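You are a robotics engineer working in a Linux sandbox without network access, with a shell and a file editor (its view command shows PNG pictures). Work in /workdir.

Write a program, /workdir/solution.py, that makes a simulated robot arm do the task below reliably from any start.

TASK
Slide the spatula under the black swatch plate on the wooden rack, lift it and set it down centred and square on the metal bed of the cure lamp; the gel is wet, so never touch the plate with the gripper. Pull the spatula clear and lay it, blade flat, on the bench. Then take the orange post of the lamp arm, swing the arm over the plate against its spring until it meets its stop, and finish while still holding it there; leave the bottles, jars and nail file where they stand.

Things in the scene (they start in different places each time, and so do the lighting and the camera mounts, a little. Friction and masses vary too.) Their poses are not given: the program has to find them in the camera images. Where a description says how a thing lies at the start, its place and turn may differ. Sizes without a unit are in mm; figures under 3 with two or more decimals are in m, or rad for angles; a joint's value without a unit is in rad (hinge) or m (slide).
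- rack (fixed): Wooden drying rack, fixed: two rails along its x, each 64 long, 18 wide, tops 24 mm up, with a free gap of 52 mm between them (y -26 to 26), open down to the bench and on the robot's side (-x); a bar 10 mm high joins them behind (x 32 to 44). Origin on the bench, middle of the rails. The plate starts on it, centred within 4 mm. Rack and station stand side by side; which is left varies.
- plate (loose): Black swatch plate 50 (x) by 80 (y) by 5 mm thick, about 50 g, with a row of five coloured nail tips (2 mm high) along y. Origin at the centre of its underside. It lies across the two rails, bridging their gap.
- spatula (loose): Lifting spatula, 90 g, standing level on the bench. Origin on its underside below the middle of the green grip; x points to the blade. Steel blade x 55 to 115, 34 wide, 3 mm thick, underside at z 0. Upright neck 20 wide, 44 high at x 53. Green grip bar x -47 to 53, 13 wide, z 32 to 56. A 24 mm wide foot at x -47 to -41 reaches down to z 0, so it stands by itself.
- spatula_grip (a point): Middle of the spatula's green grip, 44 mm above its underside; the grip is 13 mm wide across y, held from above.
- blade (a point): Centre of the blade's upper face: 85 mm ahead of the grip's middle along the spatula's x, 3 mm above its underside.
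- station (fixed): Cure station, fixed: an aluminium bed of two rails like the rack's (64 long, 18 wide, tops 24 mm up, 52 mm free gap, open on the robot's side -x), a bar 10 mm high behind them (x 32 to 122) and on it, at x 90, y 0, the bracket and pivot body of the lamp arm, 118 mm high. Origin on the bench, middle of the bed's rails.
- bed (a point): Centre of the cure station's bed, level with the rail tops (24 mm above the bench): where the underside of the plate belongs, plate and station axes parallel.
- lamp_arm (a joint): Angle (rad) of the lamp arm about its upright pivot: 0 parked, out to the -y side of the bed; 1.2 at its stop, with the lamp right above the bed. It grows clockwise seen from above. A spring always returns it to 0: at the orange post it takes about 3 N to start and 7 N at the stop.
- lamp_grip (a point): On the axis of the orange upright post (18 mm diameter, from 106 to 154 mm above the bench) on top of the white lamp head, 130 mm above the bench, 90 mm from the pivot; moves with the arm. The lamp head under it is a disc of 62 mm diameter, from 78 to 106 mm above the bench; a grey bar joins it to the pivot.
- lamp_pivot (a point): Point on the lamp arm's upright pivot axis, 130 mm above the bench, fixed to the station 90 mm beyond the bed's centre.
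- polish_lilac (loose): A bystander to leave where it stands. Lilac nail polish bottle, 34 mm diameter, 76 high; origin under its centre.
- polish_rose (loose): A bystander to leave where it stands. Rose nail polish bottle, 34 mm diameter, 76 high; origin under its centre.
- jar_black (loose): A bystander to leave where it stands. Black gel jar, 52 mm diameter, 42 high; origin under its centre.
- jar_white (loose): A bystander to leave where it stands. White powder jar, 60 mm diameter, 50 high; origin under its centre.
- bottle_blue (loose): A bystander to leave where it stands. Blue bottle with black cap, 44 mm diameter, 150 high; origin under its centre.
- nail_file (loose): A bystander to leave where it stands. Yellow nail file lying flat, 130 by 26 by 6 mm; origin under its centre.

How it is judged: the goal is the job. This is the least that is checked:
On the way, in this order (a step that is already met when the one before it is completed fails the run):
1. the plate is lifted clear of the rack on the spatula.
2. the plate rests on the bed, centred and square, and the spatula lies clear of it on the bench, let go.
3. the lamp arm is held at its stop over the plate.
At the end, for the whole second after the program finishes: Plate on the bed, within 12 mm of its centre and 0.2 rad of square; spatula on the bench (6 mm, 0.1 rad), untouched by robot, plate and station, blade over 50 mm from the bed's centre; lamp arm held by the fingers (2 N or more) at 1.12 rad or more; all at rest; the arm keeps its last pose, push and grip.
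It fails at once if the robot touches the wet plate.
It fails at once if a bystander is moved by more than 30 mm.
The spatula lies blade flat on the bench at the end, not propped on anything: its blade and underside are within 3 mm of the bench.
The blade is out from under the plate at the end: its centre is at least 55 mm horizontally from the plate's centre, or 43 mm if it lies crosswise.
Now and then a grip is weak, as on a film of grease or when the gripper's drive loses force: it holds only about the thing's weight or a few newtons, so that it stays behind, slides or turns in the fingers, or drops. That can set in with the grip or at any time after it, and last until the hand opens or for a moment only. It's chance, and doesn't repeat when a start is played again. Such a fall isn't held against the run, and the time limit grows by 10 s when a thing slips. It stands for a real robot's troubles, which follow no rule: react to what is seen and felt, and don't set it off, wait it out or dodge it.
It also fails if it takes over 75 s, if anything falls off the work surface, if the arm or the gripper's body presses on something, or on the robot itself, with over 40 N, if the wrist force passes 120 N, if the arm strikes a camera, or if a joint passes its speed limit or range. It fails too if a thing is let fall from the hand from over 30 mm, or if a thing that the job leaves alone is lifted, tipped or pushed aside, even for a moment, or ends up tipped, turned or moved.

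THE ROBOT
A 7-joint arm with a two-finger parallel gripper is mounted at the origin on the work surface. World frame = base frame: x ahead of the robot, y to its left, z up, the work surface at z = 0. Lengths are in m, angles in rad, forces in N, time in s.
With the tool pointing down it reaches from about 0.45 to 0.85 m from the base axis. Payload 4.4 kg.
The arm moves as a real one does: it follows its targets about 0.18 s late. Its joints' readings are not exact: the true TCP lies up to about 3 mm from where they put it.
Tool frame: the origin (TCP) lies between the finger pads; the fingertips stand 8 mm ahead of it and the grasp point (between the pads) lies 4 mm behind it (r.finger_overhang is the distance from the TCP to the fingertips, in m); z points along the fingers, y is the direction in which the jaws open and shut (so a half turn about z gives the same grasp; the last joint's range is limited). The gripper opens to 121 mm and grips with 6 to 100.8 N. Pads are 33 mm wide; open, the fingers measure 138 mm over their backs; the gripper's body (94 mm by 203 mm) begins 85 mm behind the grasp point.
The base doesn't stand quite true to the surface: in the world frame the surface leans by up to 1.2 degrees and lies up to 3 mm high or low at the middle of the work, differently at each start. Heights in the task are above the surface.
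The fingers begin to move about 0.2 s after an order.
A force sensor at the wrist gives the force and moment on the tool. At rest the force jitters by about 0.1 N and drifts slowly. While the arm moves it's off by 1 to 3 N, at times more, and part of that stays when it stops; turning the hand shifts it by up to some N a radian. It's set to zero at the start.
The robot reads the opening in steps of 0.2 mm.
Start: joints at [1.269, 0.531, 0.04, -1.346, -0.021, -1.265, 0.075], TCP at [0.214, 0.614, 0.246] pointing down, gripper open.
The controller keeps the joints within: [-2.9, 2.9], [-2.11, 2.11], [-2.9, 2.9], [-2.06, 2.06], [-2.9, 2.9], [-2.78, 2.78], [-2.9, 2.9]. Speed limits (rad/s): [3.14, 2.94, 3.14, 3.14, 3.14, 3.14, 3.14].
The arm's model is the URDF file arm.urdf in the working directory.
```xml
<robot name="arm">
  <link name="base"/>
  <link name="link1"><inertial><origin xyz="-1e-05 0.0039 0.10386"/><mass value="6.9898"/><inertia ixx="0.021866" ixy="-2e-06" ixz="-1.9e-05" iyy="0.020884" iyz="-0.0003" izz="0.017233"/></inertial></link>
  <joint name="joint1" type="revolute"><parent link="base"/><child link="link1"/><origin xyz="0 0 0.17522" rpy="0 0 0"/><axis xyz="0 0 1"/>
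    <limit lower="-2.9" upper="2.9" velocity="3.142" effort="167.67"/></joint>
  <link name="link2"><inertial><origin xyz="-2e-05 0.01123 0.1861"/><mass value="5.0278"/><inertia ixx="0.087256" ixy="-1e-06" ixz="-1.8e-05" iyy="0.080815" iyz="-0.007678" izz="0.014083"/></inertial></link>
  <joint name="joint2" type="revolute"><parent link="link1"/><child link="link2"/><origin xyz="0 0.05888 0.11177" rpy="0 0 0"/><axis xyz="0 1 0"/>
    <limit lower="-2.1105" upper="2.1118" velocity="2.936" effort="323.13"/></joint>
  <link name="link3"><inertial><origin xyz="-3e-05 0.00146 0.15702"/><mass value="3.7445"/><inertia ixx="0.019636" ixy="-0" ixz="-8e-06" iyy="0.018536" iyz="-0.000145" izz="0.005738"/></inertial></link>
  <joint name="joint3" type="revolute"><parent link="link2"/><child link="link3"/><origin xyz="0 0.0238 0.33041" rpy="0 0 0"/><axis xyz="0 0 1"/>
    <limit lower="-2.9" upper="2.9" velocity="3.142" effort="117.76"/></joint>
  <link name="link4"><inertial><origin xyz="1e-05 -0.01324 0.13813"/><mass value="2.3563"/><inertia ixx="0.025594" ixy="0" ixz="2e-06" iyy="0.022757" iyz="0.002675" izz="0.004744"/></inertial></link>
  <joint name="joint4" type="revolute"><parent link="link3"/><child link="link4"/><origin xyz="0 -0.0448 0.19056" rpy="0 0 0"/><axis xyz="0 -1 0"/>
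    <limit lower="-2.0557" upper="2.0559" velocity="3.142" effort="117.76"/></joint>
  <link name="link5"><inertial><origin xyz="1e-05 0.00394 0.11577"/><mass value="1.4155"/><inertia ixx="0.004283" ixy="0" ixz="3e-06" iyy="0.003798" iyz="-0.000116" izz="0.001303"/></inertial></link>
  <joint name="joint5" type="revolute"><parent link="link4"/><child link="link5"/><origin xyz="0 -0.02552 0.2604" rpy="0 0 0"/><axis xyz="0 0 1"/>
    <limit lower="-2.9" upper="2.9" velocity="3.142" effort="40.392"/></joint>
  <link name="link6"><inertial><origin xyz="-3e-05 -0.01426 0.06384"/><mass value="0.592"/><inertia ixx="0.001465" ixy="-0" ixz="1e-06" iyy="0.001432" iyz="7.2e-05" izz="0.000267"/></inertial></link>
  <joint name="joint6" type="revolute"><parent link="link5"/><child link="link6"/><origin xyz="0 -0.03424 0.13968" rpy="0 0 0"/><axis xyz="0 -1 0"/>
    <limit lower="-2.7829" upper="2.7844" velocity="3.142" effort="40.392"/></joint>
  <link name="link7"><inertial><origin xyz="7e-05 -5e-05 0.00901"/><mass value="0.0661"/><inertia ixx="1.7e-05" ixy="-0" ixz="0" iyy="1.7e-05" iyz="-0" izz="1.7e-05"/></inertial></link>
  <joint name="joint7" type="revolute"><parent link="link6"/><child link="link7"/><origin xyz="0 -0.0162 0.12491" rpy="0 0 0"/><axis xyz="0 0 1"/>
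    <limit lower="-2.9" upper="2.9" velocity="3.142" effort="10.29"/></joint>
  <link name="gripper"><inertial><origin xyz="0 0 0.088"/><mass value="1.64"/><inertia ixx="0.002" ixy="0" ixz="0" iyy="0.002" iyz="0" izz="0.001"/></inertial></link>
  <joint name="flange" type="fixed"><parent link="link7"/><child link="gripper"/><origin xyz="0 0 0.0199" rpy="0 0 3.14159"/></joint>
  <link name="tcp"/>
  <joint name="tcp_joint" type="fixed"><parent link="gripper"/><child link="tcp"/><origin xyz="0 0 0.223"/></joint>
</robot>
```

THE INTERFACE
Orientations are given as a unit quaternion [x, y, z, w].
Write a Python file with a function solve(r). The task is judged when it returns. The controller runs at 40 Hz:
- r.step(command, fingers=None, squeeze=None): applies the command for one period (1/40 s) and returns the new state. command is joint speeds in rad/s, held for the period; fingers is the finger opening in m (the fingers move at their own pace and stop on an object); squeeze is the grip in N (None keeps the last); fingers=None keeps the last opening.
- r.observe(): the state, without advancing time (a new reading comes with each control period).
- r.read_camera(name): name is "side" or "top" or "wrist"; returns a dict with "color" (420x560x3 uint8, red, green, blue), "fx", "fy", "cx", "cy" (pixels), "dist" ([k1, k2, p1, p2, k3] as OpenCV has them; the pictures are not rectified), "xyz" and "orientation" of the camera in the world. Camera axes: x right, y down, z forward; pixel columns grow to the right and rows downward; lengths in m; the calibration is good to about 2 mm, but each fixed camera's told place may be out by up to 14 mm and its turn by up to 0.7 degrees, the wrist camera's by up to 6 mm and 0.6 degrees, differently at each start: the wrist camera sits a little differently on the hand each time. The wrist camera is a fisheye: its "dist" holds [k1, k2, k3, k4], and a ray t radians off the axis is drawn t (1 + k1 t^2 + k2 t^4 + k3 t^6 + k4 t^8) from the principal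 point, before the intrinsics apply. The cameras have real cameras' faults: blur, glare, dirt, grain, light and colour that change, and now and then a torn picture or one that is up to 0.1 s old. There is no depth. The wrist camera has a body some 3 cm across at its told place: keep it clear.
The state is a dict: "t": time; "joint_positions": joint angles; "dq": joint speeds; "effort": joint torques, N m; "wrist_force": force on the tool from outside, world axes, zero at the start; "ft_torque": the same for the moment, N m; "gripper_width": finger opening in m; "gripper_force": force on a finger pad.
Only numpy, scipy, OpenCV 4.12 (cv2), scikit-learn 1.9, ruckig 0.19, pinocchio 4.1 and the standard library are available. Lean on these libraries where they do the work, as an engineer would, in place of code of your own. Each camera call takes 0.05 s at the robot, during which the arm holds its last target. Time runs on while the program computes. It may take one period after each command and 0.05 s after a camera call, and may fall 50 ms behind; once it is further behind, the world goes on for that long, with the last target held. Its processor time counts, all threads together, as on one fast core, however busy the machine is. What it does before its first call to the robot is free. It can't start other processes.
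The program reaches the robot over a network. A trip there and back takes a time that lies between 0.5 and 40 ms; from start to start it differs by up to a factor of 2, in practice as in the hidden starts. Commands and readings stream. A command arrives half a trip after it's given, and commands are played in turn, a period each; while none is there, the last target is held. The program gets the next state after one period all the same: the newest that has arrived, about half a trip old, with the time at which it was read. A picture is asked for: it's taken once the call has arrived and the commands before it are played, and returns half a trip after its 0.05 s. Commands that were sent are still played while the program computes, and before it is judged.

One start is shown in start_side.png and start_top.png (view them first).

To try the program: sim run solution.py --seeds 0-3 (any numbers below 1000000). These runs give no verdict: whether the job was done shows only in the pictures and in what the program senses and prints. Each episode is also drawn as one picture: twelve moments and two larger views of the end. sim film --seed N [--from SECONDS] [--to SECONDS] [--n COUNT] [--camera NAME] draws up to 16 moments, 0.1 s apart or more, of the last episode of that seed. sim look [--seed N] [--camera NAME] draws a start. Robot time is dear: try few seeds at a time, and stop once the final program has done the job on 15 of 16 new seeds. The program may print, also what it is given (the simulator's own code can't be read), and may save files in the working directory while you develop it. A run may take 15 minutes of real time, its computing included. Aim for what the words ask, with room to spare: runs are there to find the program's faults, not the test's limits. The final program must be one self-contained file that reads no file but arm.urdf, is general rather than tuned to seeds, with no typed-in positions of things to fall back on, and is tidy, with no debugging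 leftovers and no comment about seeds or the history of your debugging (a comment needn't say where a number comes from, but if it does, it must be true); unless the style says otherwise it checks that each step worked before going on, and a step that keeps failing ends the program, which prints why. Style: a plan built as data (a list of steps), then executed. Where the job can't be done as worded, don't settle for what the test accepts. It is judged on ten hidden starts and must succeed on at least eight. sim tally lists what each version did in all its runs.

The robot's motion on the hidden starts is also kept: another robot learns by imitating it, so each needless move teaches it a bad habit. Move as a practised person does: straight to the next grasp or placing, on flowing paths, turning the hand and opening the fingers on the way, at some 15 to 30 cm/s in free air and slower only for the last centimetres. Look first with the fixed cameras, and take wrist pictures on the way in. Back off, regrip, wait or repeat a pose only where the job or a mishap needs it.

View /workdir/start_side.png

View /workdir/start_top.png

```bash
cd /workdir; ls -la; sim --help; nproc; python -V; python -c "import matplotlib; print(matplotlib.__version__)"
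```

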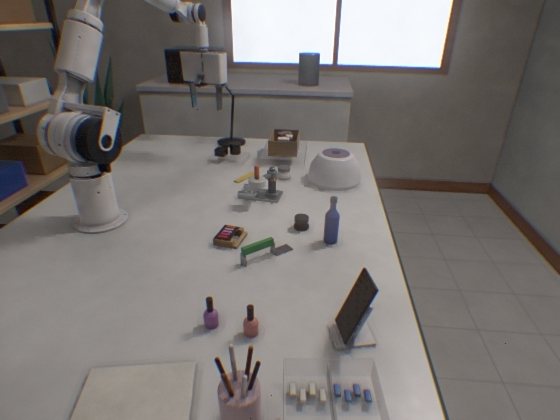

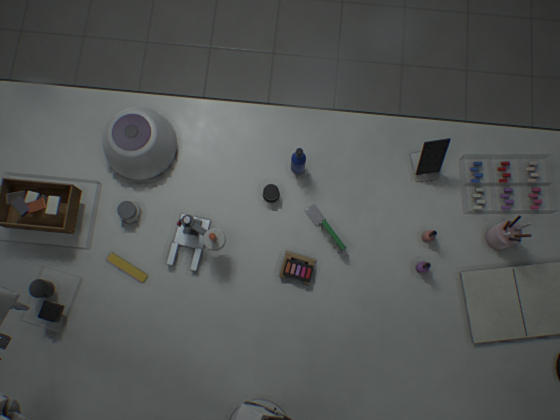

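```text
total 520
drwxr-xr-x  3 agent agent   4096 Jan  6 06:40 .
drwxr-xr-x 23 root  root    4096 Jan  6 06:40 ..
-rw-r--r--  1 agent agent   3484 Jan  1  1970 arm.urdf
drwxr-xr-x  2 agent agent   4096 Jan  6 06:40 pics
-rw-r--r--  1 agent agent 265861 Jan  1  1970 start_side.png
-rw-r--r--  1 agent agent 246368 Jan  1  1970 start_top.png
usage: sim [-h] {run,look,film,tally} ...

positional arguments:
  {run,look,film,tally}

options:
  -h, --help            show this help message and exit
4
Python 3.13.15
Traceback (most recent call last):
  File "<string>", line 1, in <module>
    import matplotlib; print(matplotlib.__version__)
    ^^^^^^^^^^^^^^^^^
ModuleNotFoundError: No module named 'matplotlib'
```

```bash
cd /workdir; for c in run look film tally; do sim $c --help; done; ls pics; cat arm.urdf | head -5
cat > cap.py <<'E'
import numpy as np, pickle, time, os
def solve(r):
    s=r.observe(); print(s, r.finger_overhang, [a for a in dir(r) if not a.startswith('_')])
    d={}
    for n in ['top','side','wrist']:
        c=r.read_camera(n); d[n]=c
        print(n,{k:v for k,v in c.items() if k!='color'})
    d['s']=r.observe()
    os.makedirs('data',exist_ok=True)
    pickle.dump(d,open('data/start_%d.pkl'%(time.time()*1000),'wb'))
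E
sim run cap.py --seeds 0-0; ls data pics
```

```text
usage: sim run [-h] [--seeds SEEDS] [--film] program

positional arguments:
  program

options:
  -h, --help     show this help message and exit
  --seeds SEEDS
  --film
usage: sim look [-h] [--seed SEED] [--camera CAMERA]

options:
  -h, --help       show this help message and exit
  --seed SEED
  --camera CAMERA
usage: sim film [-h] [--seed SEED] [--from START] [--to STOP] [--n N]
                [--camera CAMERA]

options:
  -h, --help       show this help message and exit
  --seed SEED
  --from START
  --to STOP
  --n N
  --camera CAMERA
usage: sim tally [-h] [program]

positional arguments:
  program

options:
  -h, --help  show this help message and exit
<robot name="arm">
  <link name="base"/>
  <link name="link1"><inertial><origin xyz="-1e-05 0.0039 0.10386"/><mass value="6.9898"/><inertia ixx="0.021866" ixy="-2e-06" ixz="-1.9e-05" iyy="0.020884" iyz="-0.0003" izz="0.017233"/></inertial></link>
  <joint name="joint1" type="revolute"><parent link="base"/><child link="link1"/><origin xyz="0 0 0.17522" rpy="0 0 0"/><axis xyz="0 0 1"/>
    <limit lower="-2.9" upper="2.9" velocity="3.142" effort="167.67"/></joint>
seed 0: ran (1.47 s)
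  peaks (forces smoothed over 0.04 s; joint_speed as a share of its limit): {'wrist_N': 0.03, 'joint_speed': 0.0}
  printed:
    {'t': 0.0, 'joint_positions': array([ 1.26930026,  0.53188669,  0.04037408, -1.3464788 , -0.02126822,
           -1.26500487,  0.07540528]), 'dq': array([-2.66115654e-03, -1.09605366e-03, -2.15543169e-03, -3.94024284e-05,
            1.17319421e-03,  4.01718657e-03,  3.95497636e-04]), 'effort': array([-1.30902687e-01, -4.66443837e+01, -2.22514602e+00,  1.66220895e+01,
           -1.05288947e+00, -6.68364711e-02,  2.34802345e-02]), 'wrist_force': array([0., 0., 0.]), 'ft_torque': array([-0.00218391, -0.00141264, -0.00328495]), 'gripper_force': 0.0, 'gripper_width': 0.12121799999999999} 0.008 ['MotionError', 'finger_overhang', 'observe', 'read_camera', 'step']
    top {'fx': 534.1700000000001, 'fy': 533.925, 'cx': 279.12666666666667, 'cy': 208.36833333333334, 'dist': array([0., 0., 0., 0., 0.]), 'xyz': array([ 0.28760783, -0.03768736,  1.5563877 ]), 'orientation': array([-0.69307283,  0.71264682, -0.07277451,  0.08055084])}
    side {'fx': 380.52, 'fy': 380.03, 'cx': 282.44875, 'cy': 209.47375, 'dist': array([-5.412e-02,  6.110e-02, -9.800e-04, -9.000e-05, -2.060e-02]), 'xyz': array([ 0.71907503, -1.03698878,  0.60832392]), 'orientation': array([ 0.84811126,  0.04966069, -0.02825827, -0.52672818])}
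    wrist {'fx': 217.4375, 'fy': 217.44449999999998, 'cx': 276.6545, 'cy': 212.202, 'dist': array([-0.02451, -0.00063,  0.00284, -0.00151]), 'xyz': array([0.23958864, 0.6836642 , 0.44887465]), 'orientation': array([ 0.97955489, -0.16579625, -0.01900729,  0.11235011])}
1 run
data:
start_1799217657480.pkl

pics:
```

```bash
cd /workdir; sim run cap.py --seeds 1-7 | grep -E "seed|top|side|wrist " | cut -c1-400; ls pics data . ; cat > v.py <<'E'
import pickle,glob,cv2,numpy as np
fs=sorted(glob.glob('data/start_*.pkl'))
for n in ['top','side','wrist']:
    ims=[pickle.load(open(f,'rb'))[n]['color'][:,:,::-1] for f in fs]
    cv2.imwrite(f'm_{n}.png',np.vstack([np.hstack(ims[i:i+3]) for i in (0,3)]))
E
python v.py
```

```text
seed 1: ran (1.47 s)
    top {'fx': 534.1700000000001, 'fy': 533.925, 'cx': 279.12666666666667, 'cy': 208.36833333333334, 'dist': array([0., 0., 0., 0., 0.]), 'xyz': array([ 0.28569576, -0.00504704,  1.57375374]), 'orientation': array([-0.69046764,  0.71588978, -0.06986949,  0.07664543])}
    side {'fx': 380.52, 'fy': 380.03, 'cx': 282.44875, 'cy': 209.47375, 'dist': array([-5.412e-02,  6.110e-02, -9.800e-04, -9.000e-05, -2.060e-02]), 'xyz': array([ 0.72912449, -1.01596274,  0.63131685]), 'orientation': array([ 0.85667587,  0.02914377, -0.0435923 , -0.51318301])}
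    wrist {'fx': 217.4375, 'fy': 217.44449999999998, 'cx': 276.6545, 'cy': 212.202, 'dist': array([-0.02451, -0.00063,  0.00284, -0.00151]), 'xyz': array([0.23957076, 0.68366449, 0.44887897]), 'orientation': array([ 0.97955624, -0.16578486, -0.01901197,  0.11235433])}
seed 2: ran (1.47 s)
    top {'fx': 534.1700000000001, 'fy': 533.925, 'cx': 279.12666666666667, 'cy': 208.36833333333334, 'dist': array([0., 0., 0., 0., 0.]), 'xyz': array([ 0.27254495, -0.01559147,  1.58112029]), 'orientation': array([-0.67520801,  0.72875695, -0.07886015,  0.08239248])}
    side {'fx': 380.52, 'fy': 380.03, 'cx': 282.44875, 'cy': 209.47375, 'dist': array([-5.412e-02,  6.110e-02, -9.800e-04, -9.000e-05, -2.060e-02]), 'xyz': array([ 0.71486727, -1.0167928 ,  0.64154913]), 'orientation': array([ 0.85820388,  0.051158  , -0.01753595, -0.51045221])}
    wrist {'fx': 217.4375, 'fy': 217.44449999999998, 'cx': 276.6545, 'cy': 212.202, 'dist': array([-0.02451, -0.00063,  0.00284, -0.00151]), 'xyz': array([0.2395918 , 0.68366349, 0.44887556]), 'orientation': array([ 0.97955458, -0.16579905, -0.01900649,  0.11234877])}
seed 3: ran (1.47 s)
    top {'fx': 534.1700000000001, 'fy': 533.925, 'cx': 279.12666666666667, 'cy': 208.36833333333334, 'dist': array([0., 0., 0., 0., 0.]), 'xyz': array([ 0.25888761, -0.01902428,  1.57317085]), 'orientation': array([ 0.72913591, -0.67571788,  0.07664062, -0.07676193])}
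    side {'fx': 380.52, 'fy': 380.03, 'cx': 282.44875, 'cy': 209.47375, 'dist': array([-5.412e-02,  6.110e-02, -9.800e-04, -9.000e-05, -2.060e-02]), 'xyz': array([ 0.68596313, -1.00218759,  0.61535581]), 'orientation': array([ 0.85395315,  0.05329014, -0.0147402 , -0.517404  ])}
    wrist {'fx': 217.4375, 'fy': 217.44449999999998, 'cx': 276.6545, 'cy': 212.202, 'dist': array([-0.02451, -0.00063,  0.00284, -0.00151]), 'xyz': array([0.23963784, 0.68372824, 0.44967425]), 'orientation': array([ 0.97962676, -0.16582992, -0.0189227 ,  0.11168603])}
seed 4: ran (1.47 s)
    top {'fx': 534.1700000000001, 'fy': 533.925, 'cx': 279.12666666666667, 'cy': 208.36833333333334, 'dist': array([0., 0., 0., 0., 0.]), 'xyz': array([ 0.28083414, -0.01548824,  1.57523399]), 'orientation': array([ 0.72513745, -0.680384  ,  0.07454101, -0.07547797])}
    side {'fx': 380.52, 'fy': 380.03, 'cx': 282.44875, 'cy': 209.47375, 'dist': array([-5.412e-02,  6.110e-02, -9.800e-04, -9.000e-05, -2.060e-02]), 'xyz': array([ 0.74157275, -1.04425647,  0.65218266]), 'orientation': array([ 0.85337033,  0.06212734, -0.0457959 , -0.5155599 ])}
    wrist {'fx': 217.4375, 'fy': 217.44449999999998, 'cx': 276.6545, 'cy': 212.202, 'dist': array([-0.02451, -0.00063,  0.00284, -0.00151]), 'xyz': array([0.23957947, 0.68366159, 0.44887988]), 'orientation': array([ 0.97955546, -0.16578954, -0.01900945,  0.11235464])}
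seed 5: ran (1.47 s)
    top {'fx': 534.1700000000001, 'fy': 533.925, 'cx': 279.12666666666667, 'cy': 208.36833333333334, 'dist': array([0., 0., 0., 0., 0.]), 'xyz': array([ 0.27434935, -0.02431505,  1.557691  ]), 'orientation': array([-0.67056363,  0.73395806, -0.07255141,  0.07991417])}
    side {'fx': 380.52, 'fy': 380.03, 'cx': 282.44875, 'cy': 209.47375, 'dist': array([-5.412e-02,  6.110e-02, -9.800e-04, -9.000e-05, -2.060e-02]), 'xyz': array([ 0.69751665, -1.03162798,  0.62399391]), 'orientation': array([ 0.84712535,  0.03558067, -0.03370094, -0.52912844])}
    wrist {'fx': 217.4375, 'fy': 217.44449999999998, 'cx': 276.6545, 'cy': 212.202, 'dist': array([-0.02451, -0.00063,  0.00284, -0.00151]), 'xyz': array([0.23958541, 0.68366636, 0.44887381]), 'orientation': array([ 0.97955521, -0.16579541, -0.01900824,  0.11234838])}
seed 6: ran (1.47 s)
    top {'fx': 534.1700000000001, 'fy': 533.925, 'cx': 279.12666666666667, 'cy': 208.36833333333334, 'dist': array([0., 0., 0., 0., 0.]), 'xyz': array([ 0.31977853, -0.02699874,  1.57302459]), 'orientation': array([ 0.71266942, -0.69471922,  0.07029725, -0.06727402])}
    side {'fx': 380.52, 'fy': 380.03, 'cx': 282.44875, 'cy': 209.47375, 'dist': array([-5.412e-02,  6.110e-02, -9.800e-04, -9.000e-05, -2.060e-02]), 'xyz': array([ 0.7248021 , -1.02429492,  0.63377109]), 'orientation': array([ 0.84842172,  0.06286963, -0.02762984, -0.5248472 ])}
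    wrist {'fx': 217.4375, 'fy': 217.44449999999998, 'cx': 276.6545, 'cy': 212.202, 'dist': array([-0.02451, -0.00063,  0.00284, -0.00151]), 'xyz': array([0.23957265, 0.68366561, 0.44887814]), 'orientation': array([ 0.97955625, -0.16578597, -0.01901159,  0.11235271])}
seed 7: ran (1.47 s)
    top {'fx': 534.1700000000001, 'fy': 533.925, 'cx': 279.12666666666667, 'cy': 208.36833333333334, 'dist': array([0., 0., 0., 0., 0.]), 'xyz': array([ 0.23989824, -0.04565295,  1.55238334]), 'orientation': array([ 0.73272089, -0.66927605,  0.08029393, -0.09350164])}
    side {'fx': 380.52, 'fy': 380.03, 'cx': 282.44875, 'cy': 209.47375, 'dist': array([-5.412e-02,  6.110e-02, -9.800e-04, -9.000e-05, -2.060e-02]), 'xyz': array([ 0.69251679, -1.04027835,  0.62810004]), 'orientation': array([ 0.85285418,  0.03931964, -0.03328477, -0.51960161])}
    wrist {'fx': 217.4375, 'fy': 217.44449999999998, 'cx': 276.6545, 'cy': 212.202, 'dist': array([-0.02451, -0.00063,  0.00284, -0.00151]), 'xyz': array([0.23960351, 0.68366131, 0.44887772]), 'orientation': array([ 0.979554  , -0.1658033 , -0.0190044 ,  0.11234794])}
.:
arm.urdf
cap.py
data
pics
start_side.png
start_top.png

data:
start_1799217657480.pkl
start_1799217667492.pkl
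start_1799217667798.pkl
start_1799217667824.pkl
start_1799217667922.pkl
start_1799217670917.pkl
start_1799217670949.pkl
start_1799217670983.pkl

pics:
```

View /workdir/m_top.png

View /workdir/m_side.png

View /workdir/m_wrist.png

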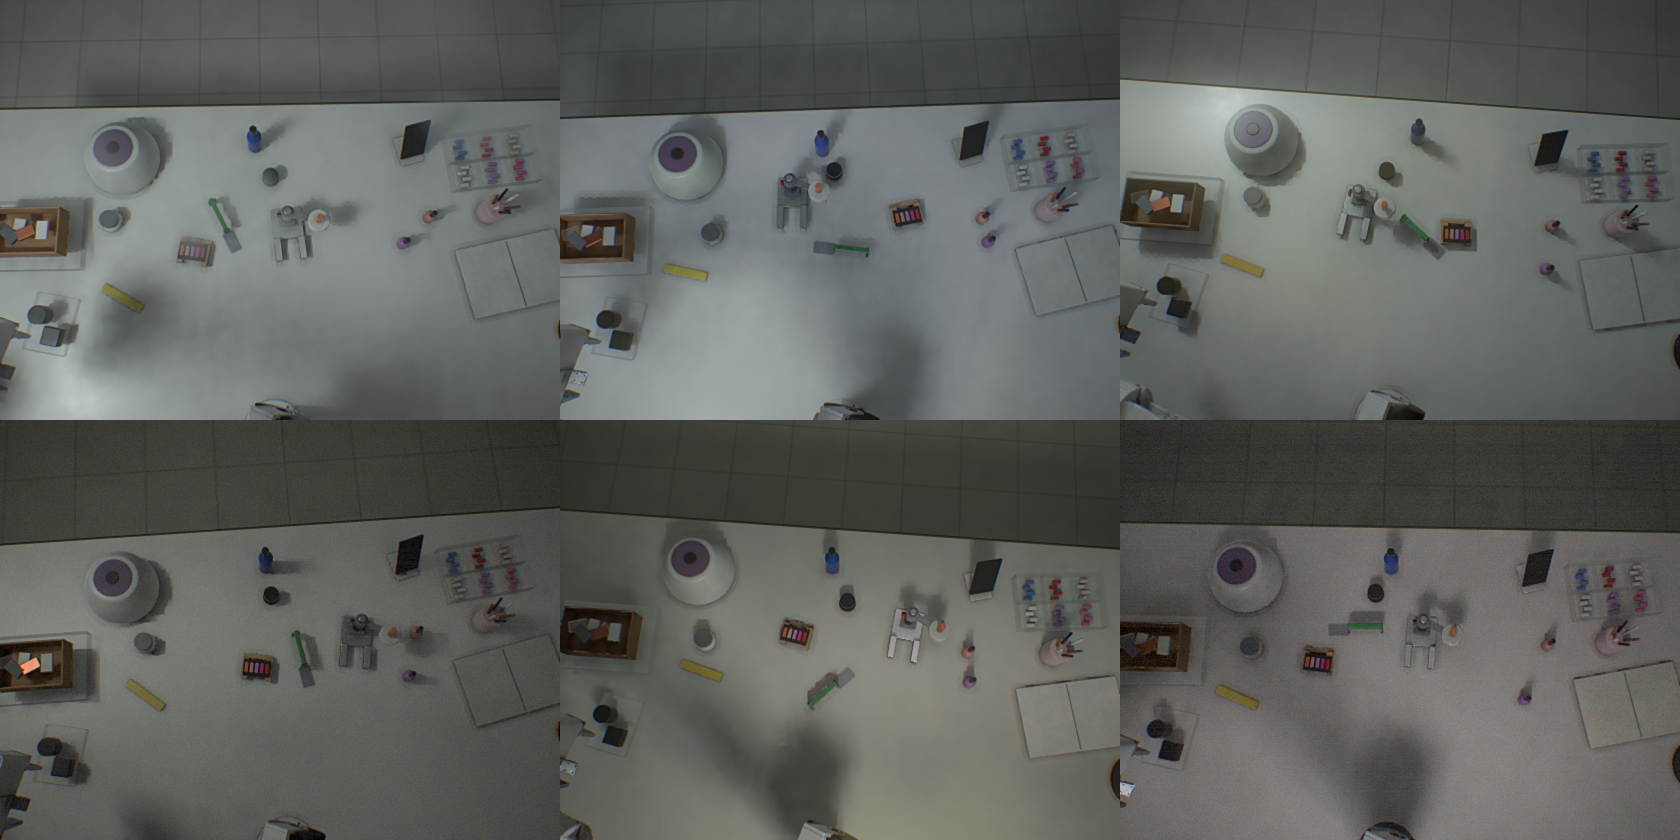

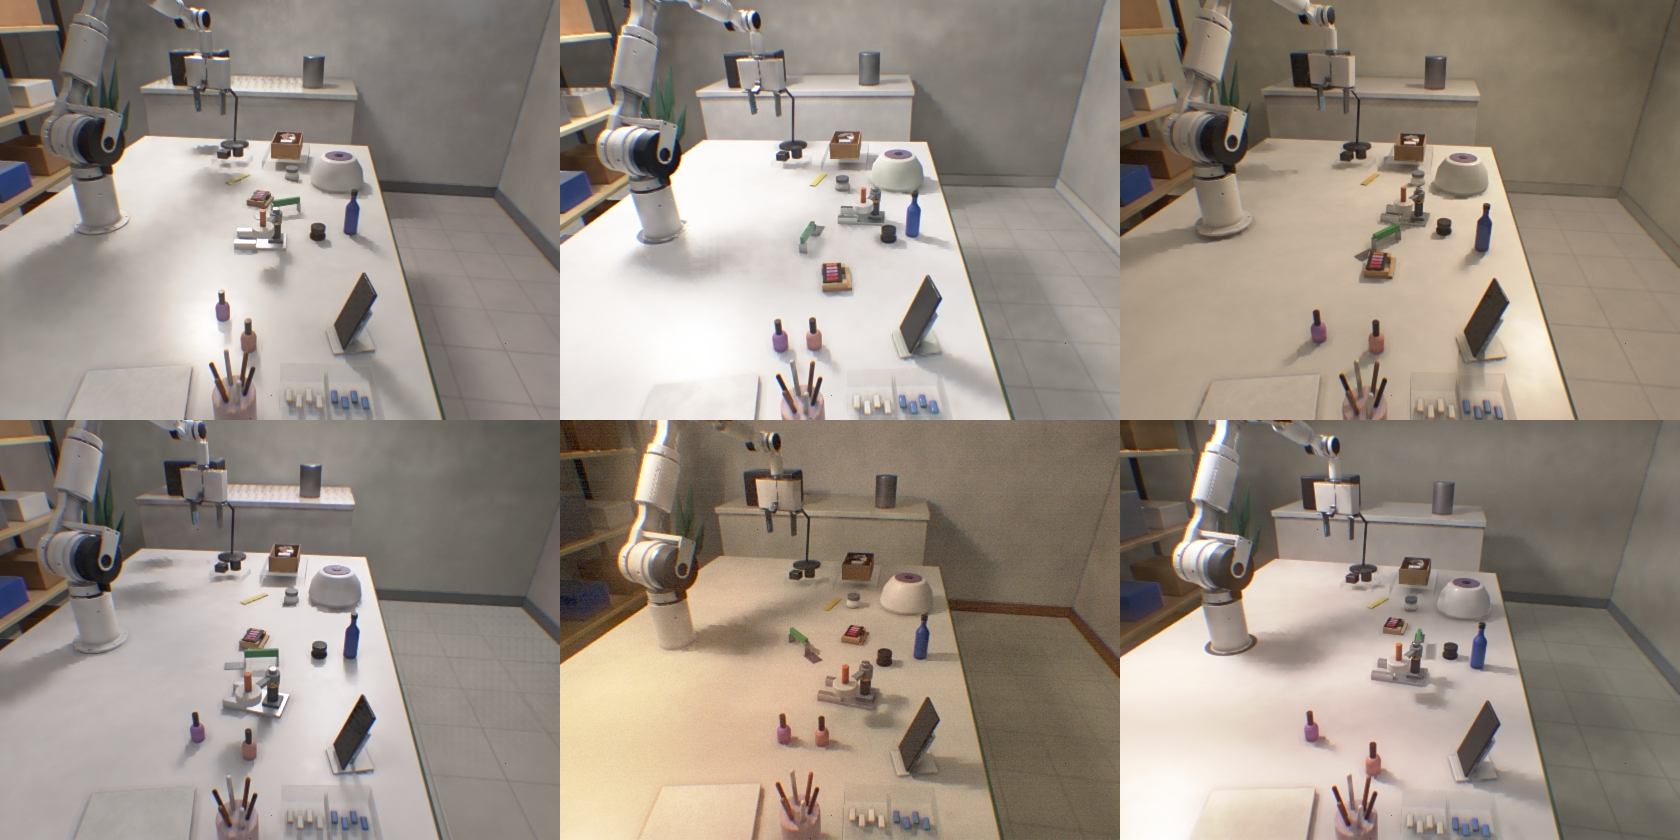

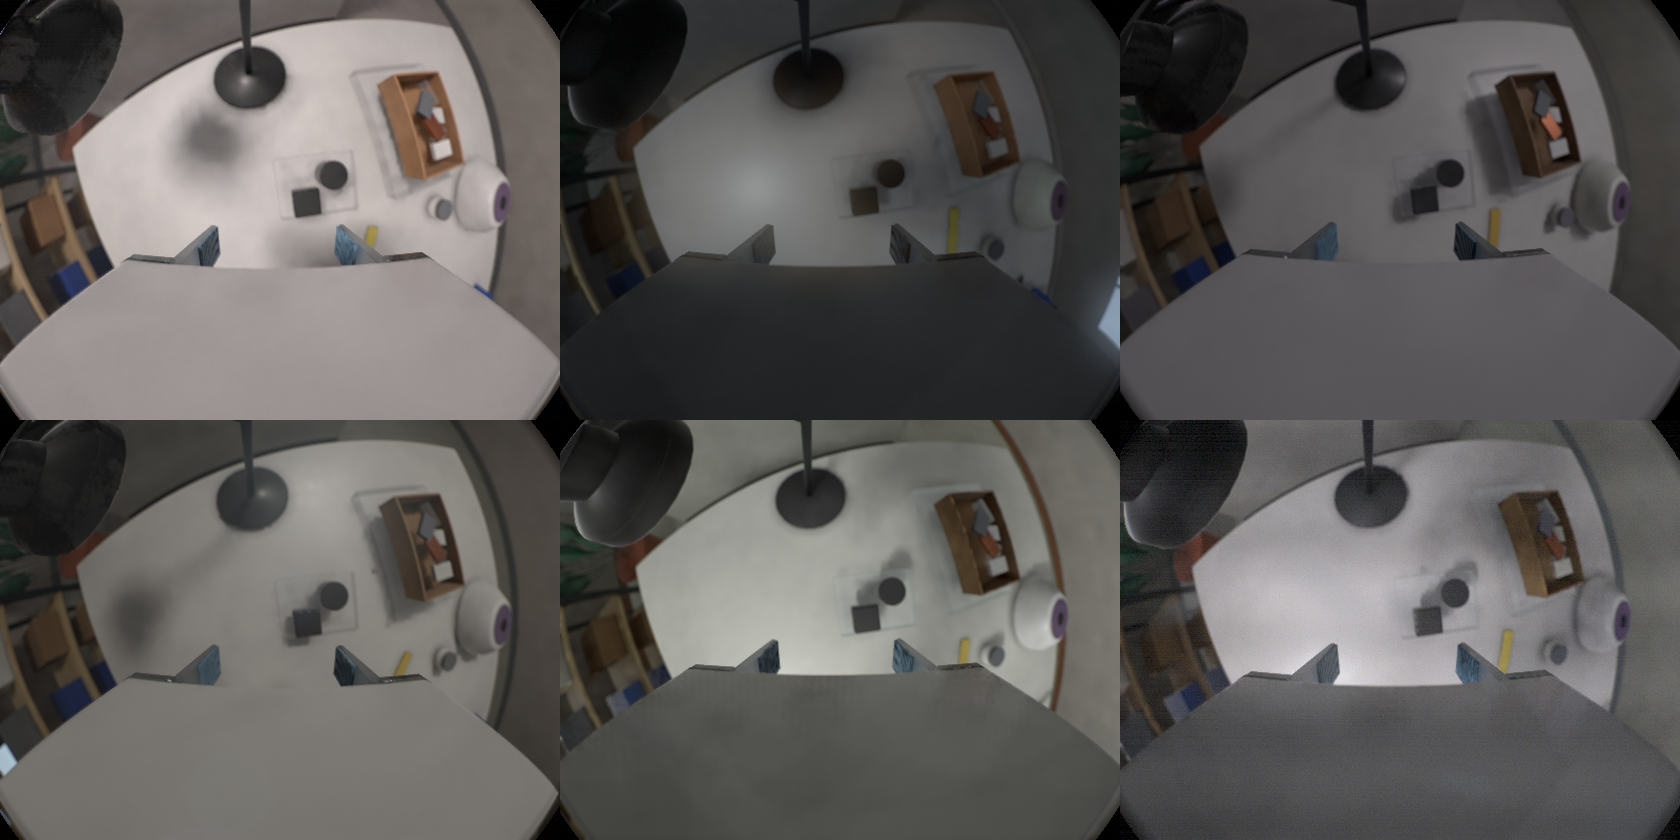

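```bash
cd /workdir; cat > v.py <<'E'
import pickle,glob,cv2,numpy as np
from scipy.spatial.transform import Rotation as Rot
import pinocchio as pin
fs=sorted(glob.glob('data/start_*.pkl'))
ims=[]
for f in fs:
    d=pickle.load(open(f,'rb')); c=d['top']
    R=Rot.from_quat(c['orientation']).as_matrix()
    xs=0.95-np.arange(500)*0.0012; ys=0.48-np.arange(800)*0.0012
    P=np.stack([xs[:,None]+0*ys,ys+0*xs[:,None],0.024+0*xs[:,None]+0*ys],-1)
    p=(P-c['xyz'])@R
    u=p[...,0]/p[...,2]*c['fx']+c['cx'];v=p[...,1]/p[...,2]*c['fy']+c['cy']
    im=cv2.remap(c['color'][:,:,::-1],u.astype('f4'),v.astype('f4'),cv2.INTER_CUBIC)
    im=np.clip(im*(170/np.median(im)),0,255).astype('u1')
    for x in np.arange(.4,.95,.1): cv2.putText(im,'%.1f'%x,(0,int((0.95-x)/.0012)),0,.4,(0,0,255))
    for y in np.arange(-.4,.45,.1): cv2.putText(im,'|%.1f'%y,(int((0.48-y)/.0012),495),0,.4,(0,0,255))
    ims.append(im)
cv2.imwrite('m_top.png',np.vstack([np.hstack(ims[i:i+2]) for i in (0,2,4,6)]))
m=pin.buildModelFromUrdf('arm.urdf');D=m.createData()
pin.framesForwardKinematics(m,D,d['s']['joint_positions']);T=D.oMf[m.getFrameId('tcp')]
print(T); c=d['wrist']; print(T.inverse()*pin.SE3(Rot.from_quat(c['orientation']).as_matrix(),c['xyz']))
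E
python v.py
```

View /workdir/m_top.png

```text
  R =
    0.329411     0.944187 -0.000533249
    0.944186    -0.329411  -0.00125764
 -0.00136311 -8.92052e-05    -0.999999
  p = 0.213997 0.613396 0.245765

  R =
 0.000332854    -0.974341    -0.225076
           1  0.000298809  0.000185321
-0.000113311    -0.225076     0.974341
  p =  0.0745016 0.00101353  -0.203215
```

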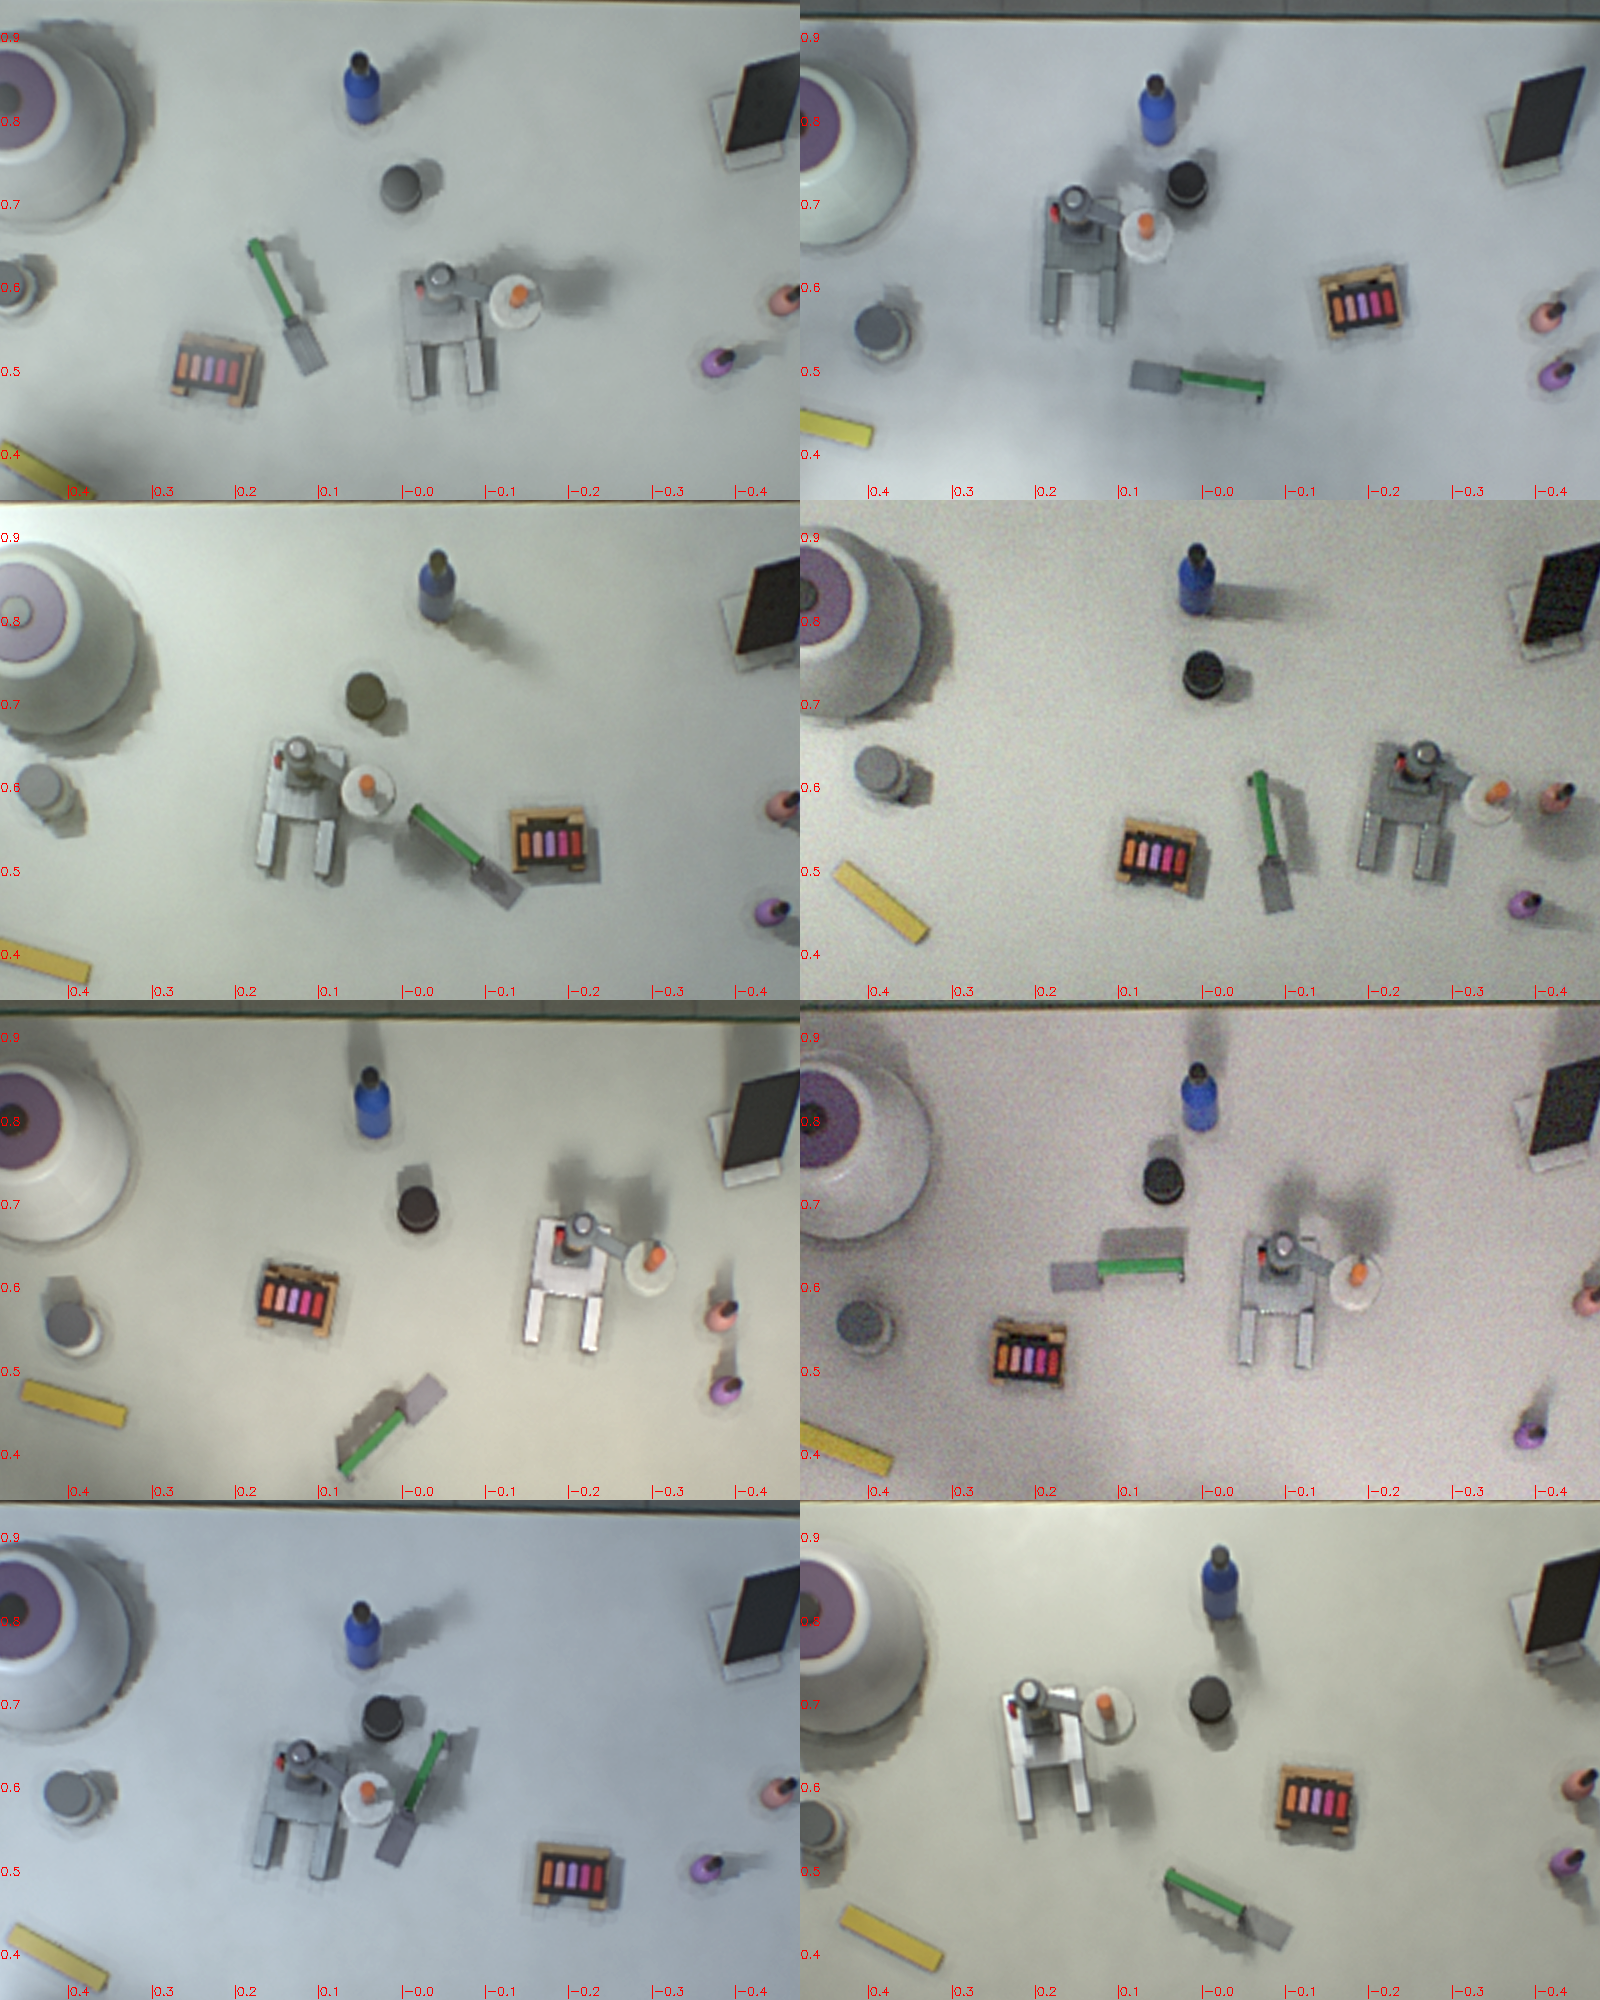

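```bash
cd /workdir; cat > kin.py <<'E'
import numpy as np, pinocchio as pin
from scipy.optimize import least_squares
from scipy.spatial.transform import Rotation as Rot
m=pin.buildModelFromUrdf('arm.urdf');D=m.createData();F=m.getFrameId('tcp')
hi=np.array([2.9,2.11,2.9,2.06,2.9,2.78,2.9])-0.05
def fk(q): pin.framesForwardKinematics(m,D,q); return D.oMf[F].copy()
def tool(yaw,b): return Rot.from_euler('ZY',[yaw,b]).as_matrix()@np.diag([1,-1,-1.])
def ik(p,R,q0,w=1e-3):
    def f(q):
        T=fk(q); return np.r_[T.translation-p,0.3*pin.log3(R.T@T.rotation),w*q[2]]
    s=least_squares(f,np.clip(q0,-hi+1e-3,hi-1e-3),bounds=(-hi,hi)); return s.x,np.linalg.norm(s.fun[:6])
if __name__=='__main__':
  np.set_printoptions(precision=2,suppress=True)
  for b in (0,10,20,30):
    for x in (0.46,0.42,0.38,0.35,0.32):
        out=[]
        for s in (-.6,0,.6):
            q,e=ik(np.array([x,0,0.055]),tool(0,np.radians(b)),np.array([-s*.5,.3,s,-1.9,0,-1,0]))
            out.append((e+1e-3*abs(q[2]),e,q))
        _,e,q=min(out,key=lambda a:a[0]); fk(q)
        print(b,x,'%.4f'%e,q,D.oMi[4].translation)
E
python kin.py
```

```text
0 0.46 0.0000 [ 0.28  0.53 -0.27 -2.01  0.23 -0.63 -0.14] [0.23 0.11 0.74]
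0 0.42 0.0000 [ 0.57  0.65 -0.69 -2.01  0.64 -0.7  -0.53] [0.22 0.2  0.72]
0 0.38 0.0029 [ 0.75  1.3  -1.5  -2.01  1.35 -1.4  -1.22] [0.3  0.39 0.47]
0 0.35 0.0222 [ 0.75  1.32 -1.52 -2.01  1.31 -1.43 -1.23] [0.31 0.4  0.46]
0 0.32 0.0417 [ 0.75  1.33 -1.53 -2.01  1.27 -1.46 -1.23] [0.31 0.4  0.46]
10 0.46 0.0000 [ 0.07  0.55 -0.   -1.92  0.02 -0.85  0.06] [0.27 0.06 0.73]
10 0.42 0.0000 [ 0.11  0.51 -0.05 -2.01  0.05 -0.8   0.03] [0.25 0.07 0.74]
10 0.38 0.0000 [ 0.43  0.6  -0.48 -2.01  0.37 -0.8  -0.28] [0.23 0.15 0.73]
10 0.35 0.0000 [ 0.65  0.76 -0.85 -2.01  0.7  -0.9  -0.62] [0.23 0.25 0.69]
10 0.32 0.0038 [ 0.74  1.37 -1.52 -2.01  1.23 -1.5  -1.23] [0.32 0.4  0.44]
20 0.46 0.0000 [ 0.07  0.66  0.   -1.75  0.03 -1.08  0.05] [0.32 0.06 0.7 ]
20 0.42 0.0000 [ 0.07  0.61  0.   -1.86  0.03 -1.02  0.05] [0.29 0.06 0.72]
20 0.38 0.0000 [ 0.08  0.56 -0.   -1.97  0.03 -0.96  0.05] [0.27 0.06 0.73]
20 0.35 0.0000 [ 0.21  0.56 -0.17 -2.01  0.13 -0.93 -0.06] [0.26 0.09 0.73]
20 0.32 0.0000 [ 0.46  0.66 -0.52 -2.01  0.37 -0.94 -0.31] [0.25 0.17 0.71]
30 0.46 0.0000 [ 0.06  0.77  0.   -1.59  0.03 -1.3   0.04] [0.36 0.06 0.66]
30 0.42 0.0000 [ 0.06  0.72  0.   -1.71  0.03 -1.23  0.04] [0.34 0.06 0.68]
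30 0.38 0.0000 [ 0.07  0.67  0.   -1.83  0.04 -1.17  0.04] [0.32 0.06 0.69]
30 0.35 0.0000 [ 0.07  0.64  0.   -1.91  0.04 -1.12  0.04] [0.31 0.06 0.71]
30 0.32 0.0000 [ 0.08  0.6  -0.   -1.99  0.04 -1.07  0.04] [0.29 0.06 0.72]
```

```bash
cd /workdir; cat > cap.py <<'E'
import numpy as np, pickle, time, os
def solve(r):
    d={n:r.read_camera(n) for n in ['top','side','wrist']}
    d['s']=r.observe()
    name='data/start_%d.pkl'%(time.time()*1e6)
    pickle.dump(d,open(name,'wb')); print(name)
E
sim run cap.py --seeds 8-31 > log.txt; python - <<'E'
import re,os,glob
old=sorted(glob.glob('data/start_*.pkl'))[:8]
import pickle
xs=[0.28760783,0.28569576,0.27254495,0.25888761,0.28083414,0.27434935,0.31977853,0.23989824]
for f in old:
    x=pickle.load(open(f,'rb'))['top']['xyz'][0]; s=min(range(8),key=lambda i:abs(xs[i]-x)); os.rename(f,'data/s%03d.pkl'%s)
for s,f in re.findall(r'seed (\d+):.*?(data/start_\d+.pkl)',open('log.txt').read(),re.S): os.rename(f,'data/s%03d.pkl'%int(s))
E
cat > v.py <<'E'
import pickle,glob,cv2,numpy as np
from scipy.spatial.transform import Rotation as Rot
ims=[]
for s in range(8,32):
    d=pickle.load(open('data/s%03d.pkl'%s,'rb')); c=d['top']
    R=Rot.from_quat(c['orientation']).as_matrix()
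    k=.0018
    xs=0.88-np.arange(320)*k; ys=0.42-np.arange(480)*k
    P=np.stack([xs[:,None]+0*ys,ys+0*xs[:,None],0.024+0*xs[:,None]+0*ys],-1)
    p=(P-c['xyz'])@R
    u=p[...,0]/p[...,2]*c['fx']+c['cx'];v=p[...,1]/p[...,2]*c['fy']+c['cy']
    im=cv2.remap(c['color'][:,:,::-1],u.astype('f4'),v.astype('f4'),cv2.INTER_CUBIC)
    im=np.clip(im*(170/np.median(im)),0,255).astype('u1')
    for x in np.arange(.4,.85,.1): cv2.putText(im,'_%.1f'%x,(0,int((0.88-x)/k)),0,.4,(0,0,255))
    cv2.putText(im,str(s),(440,310),0,.6,(0,0,255))
    ims.append(im)
cv2.imwrite('m_top.png',np.vstack([np.hstack(ims[i:i+4]) for i in range(0,24,4)]))
E
python v.py
```

View /workdir/m_top.png

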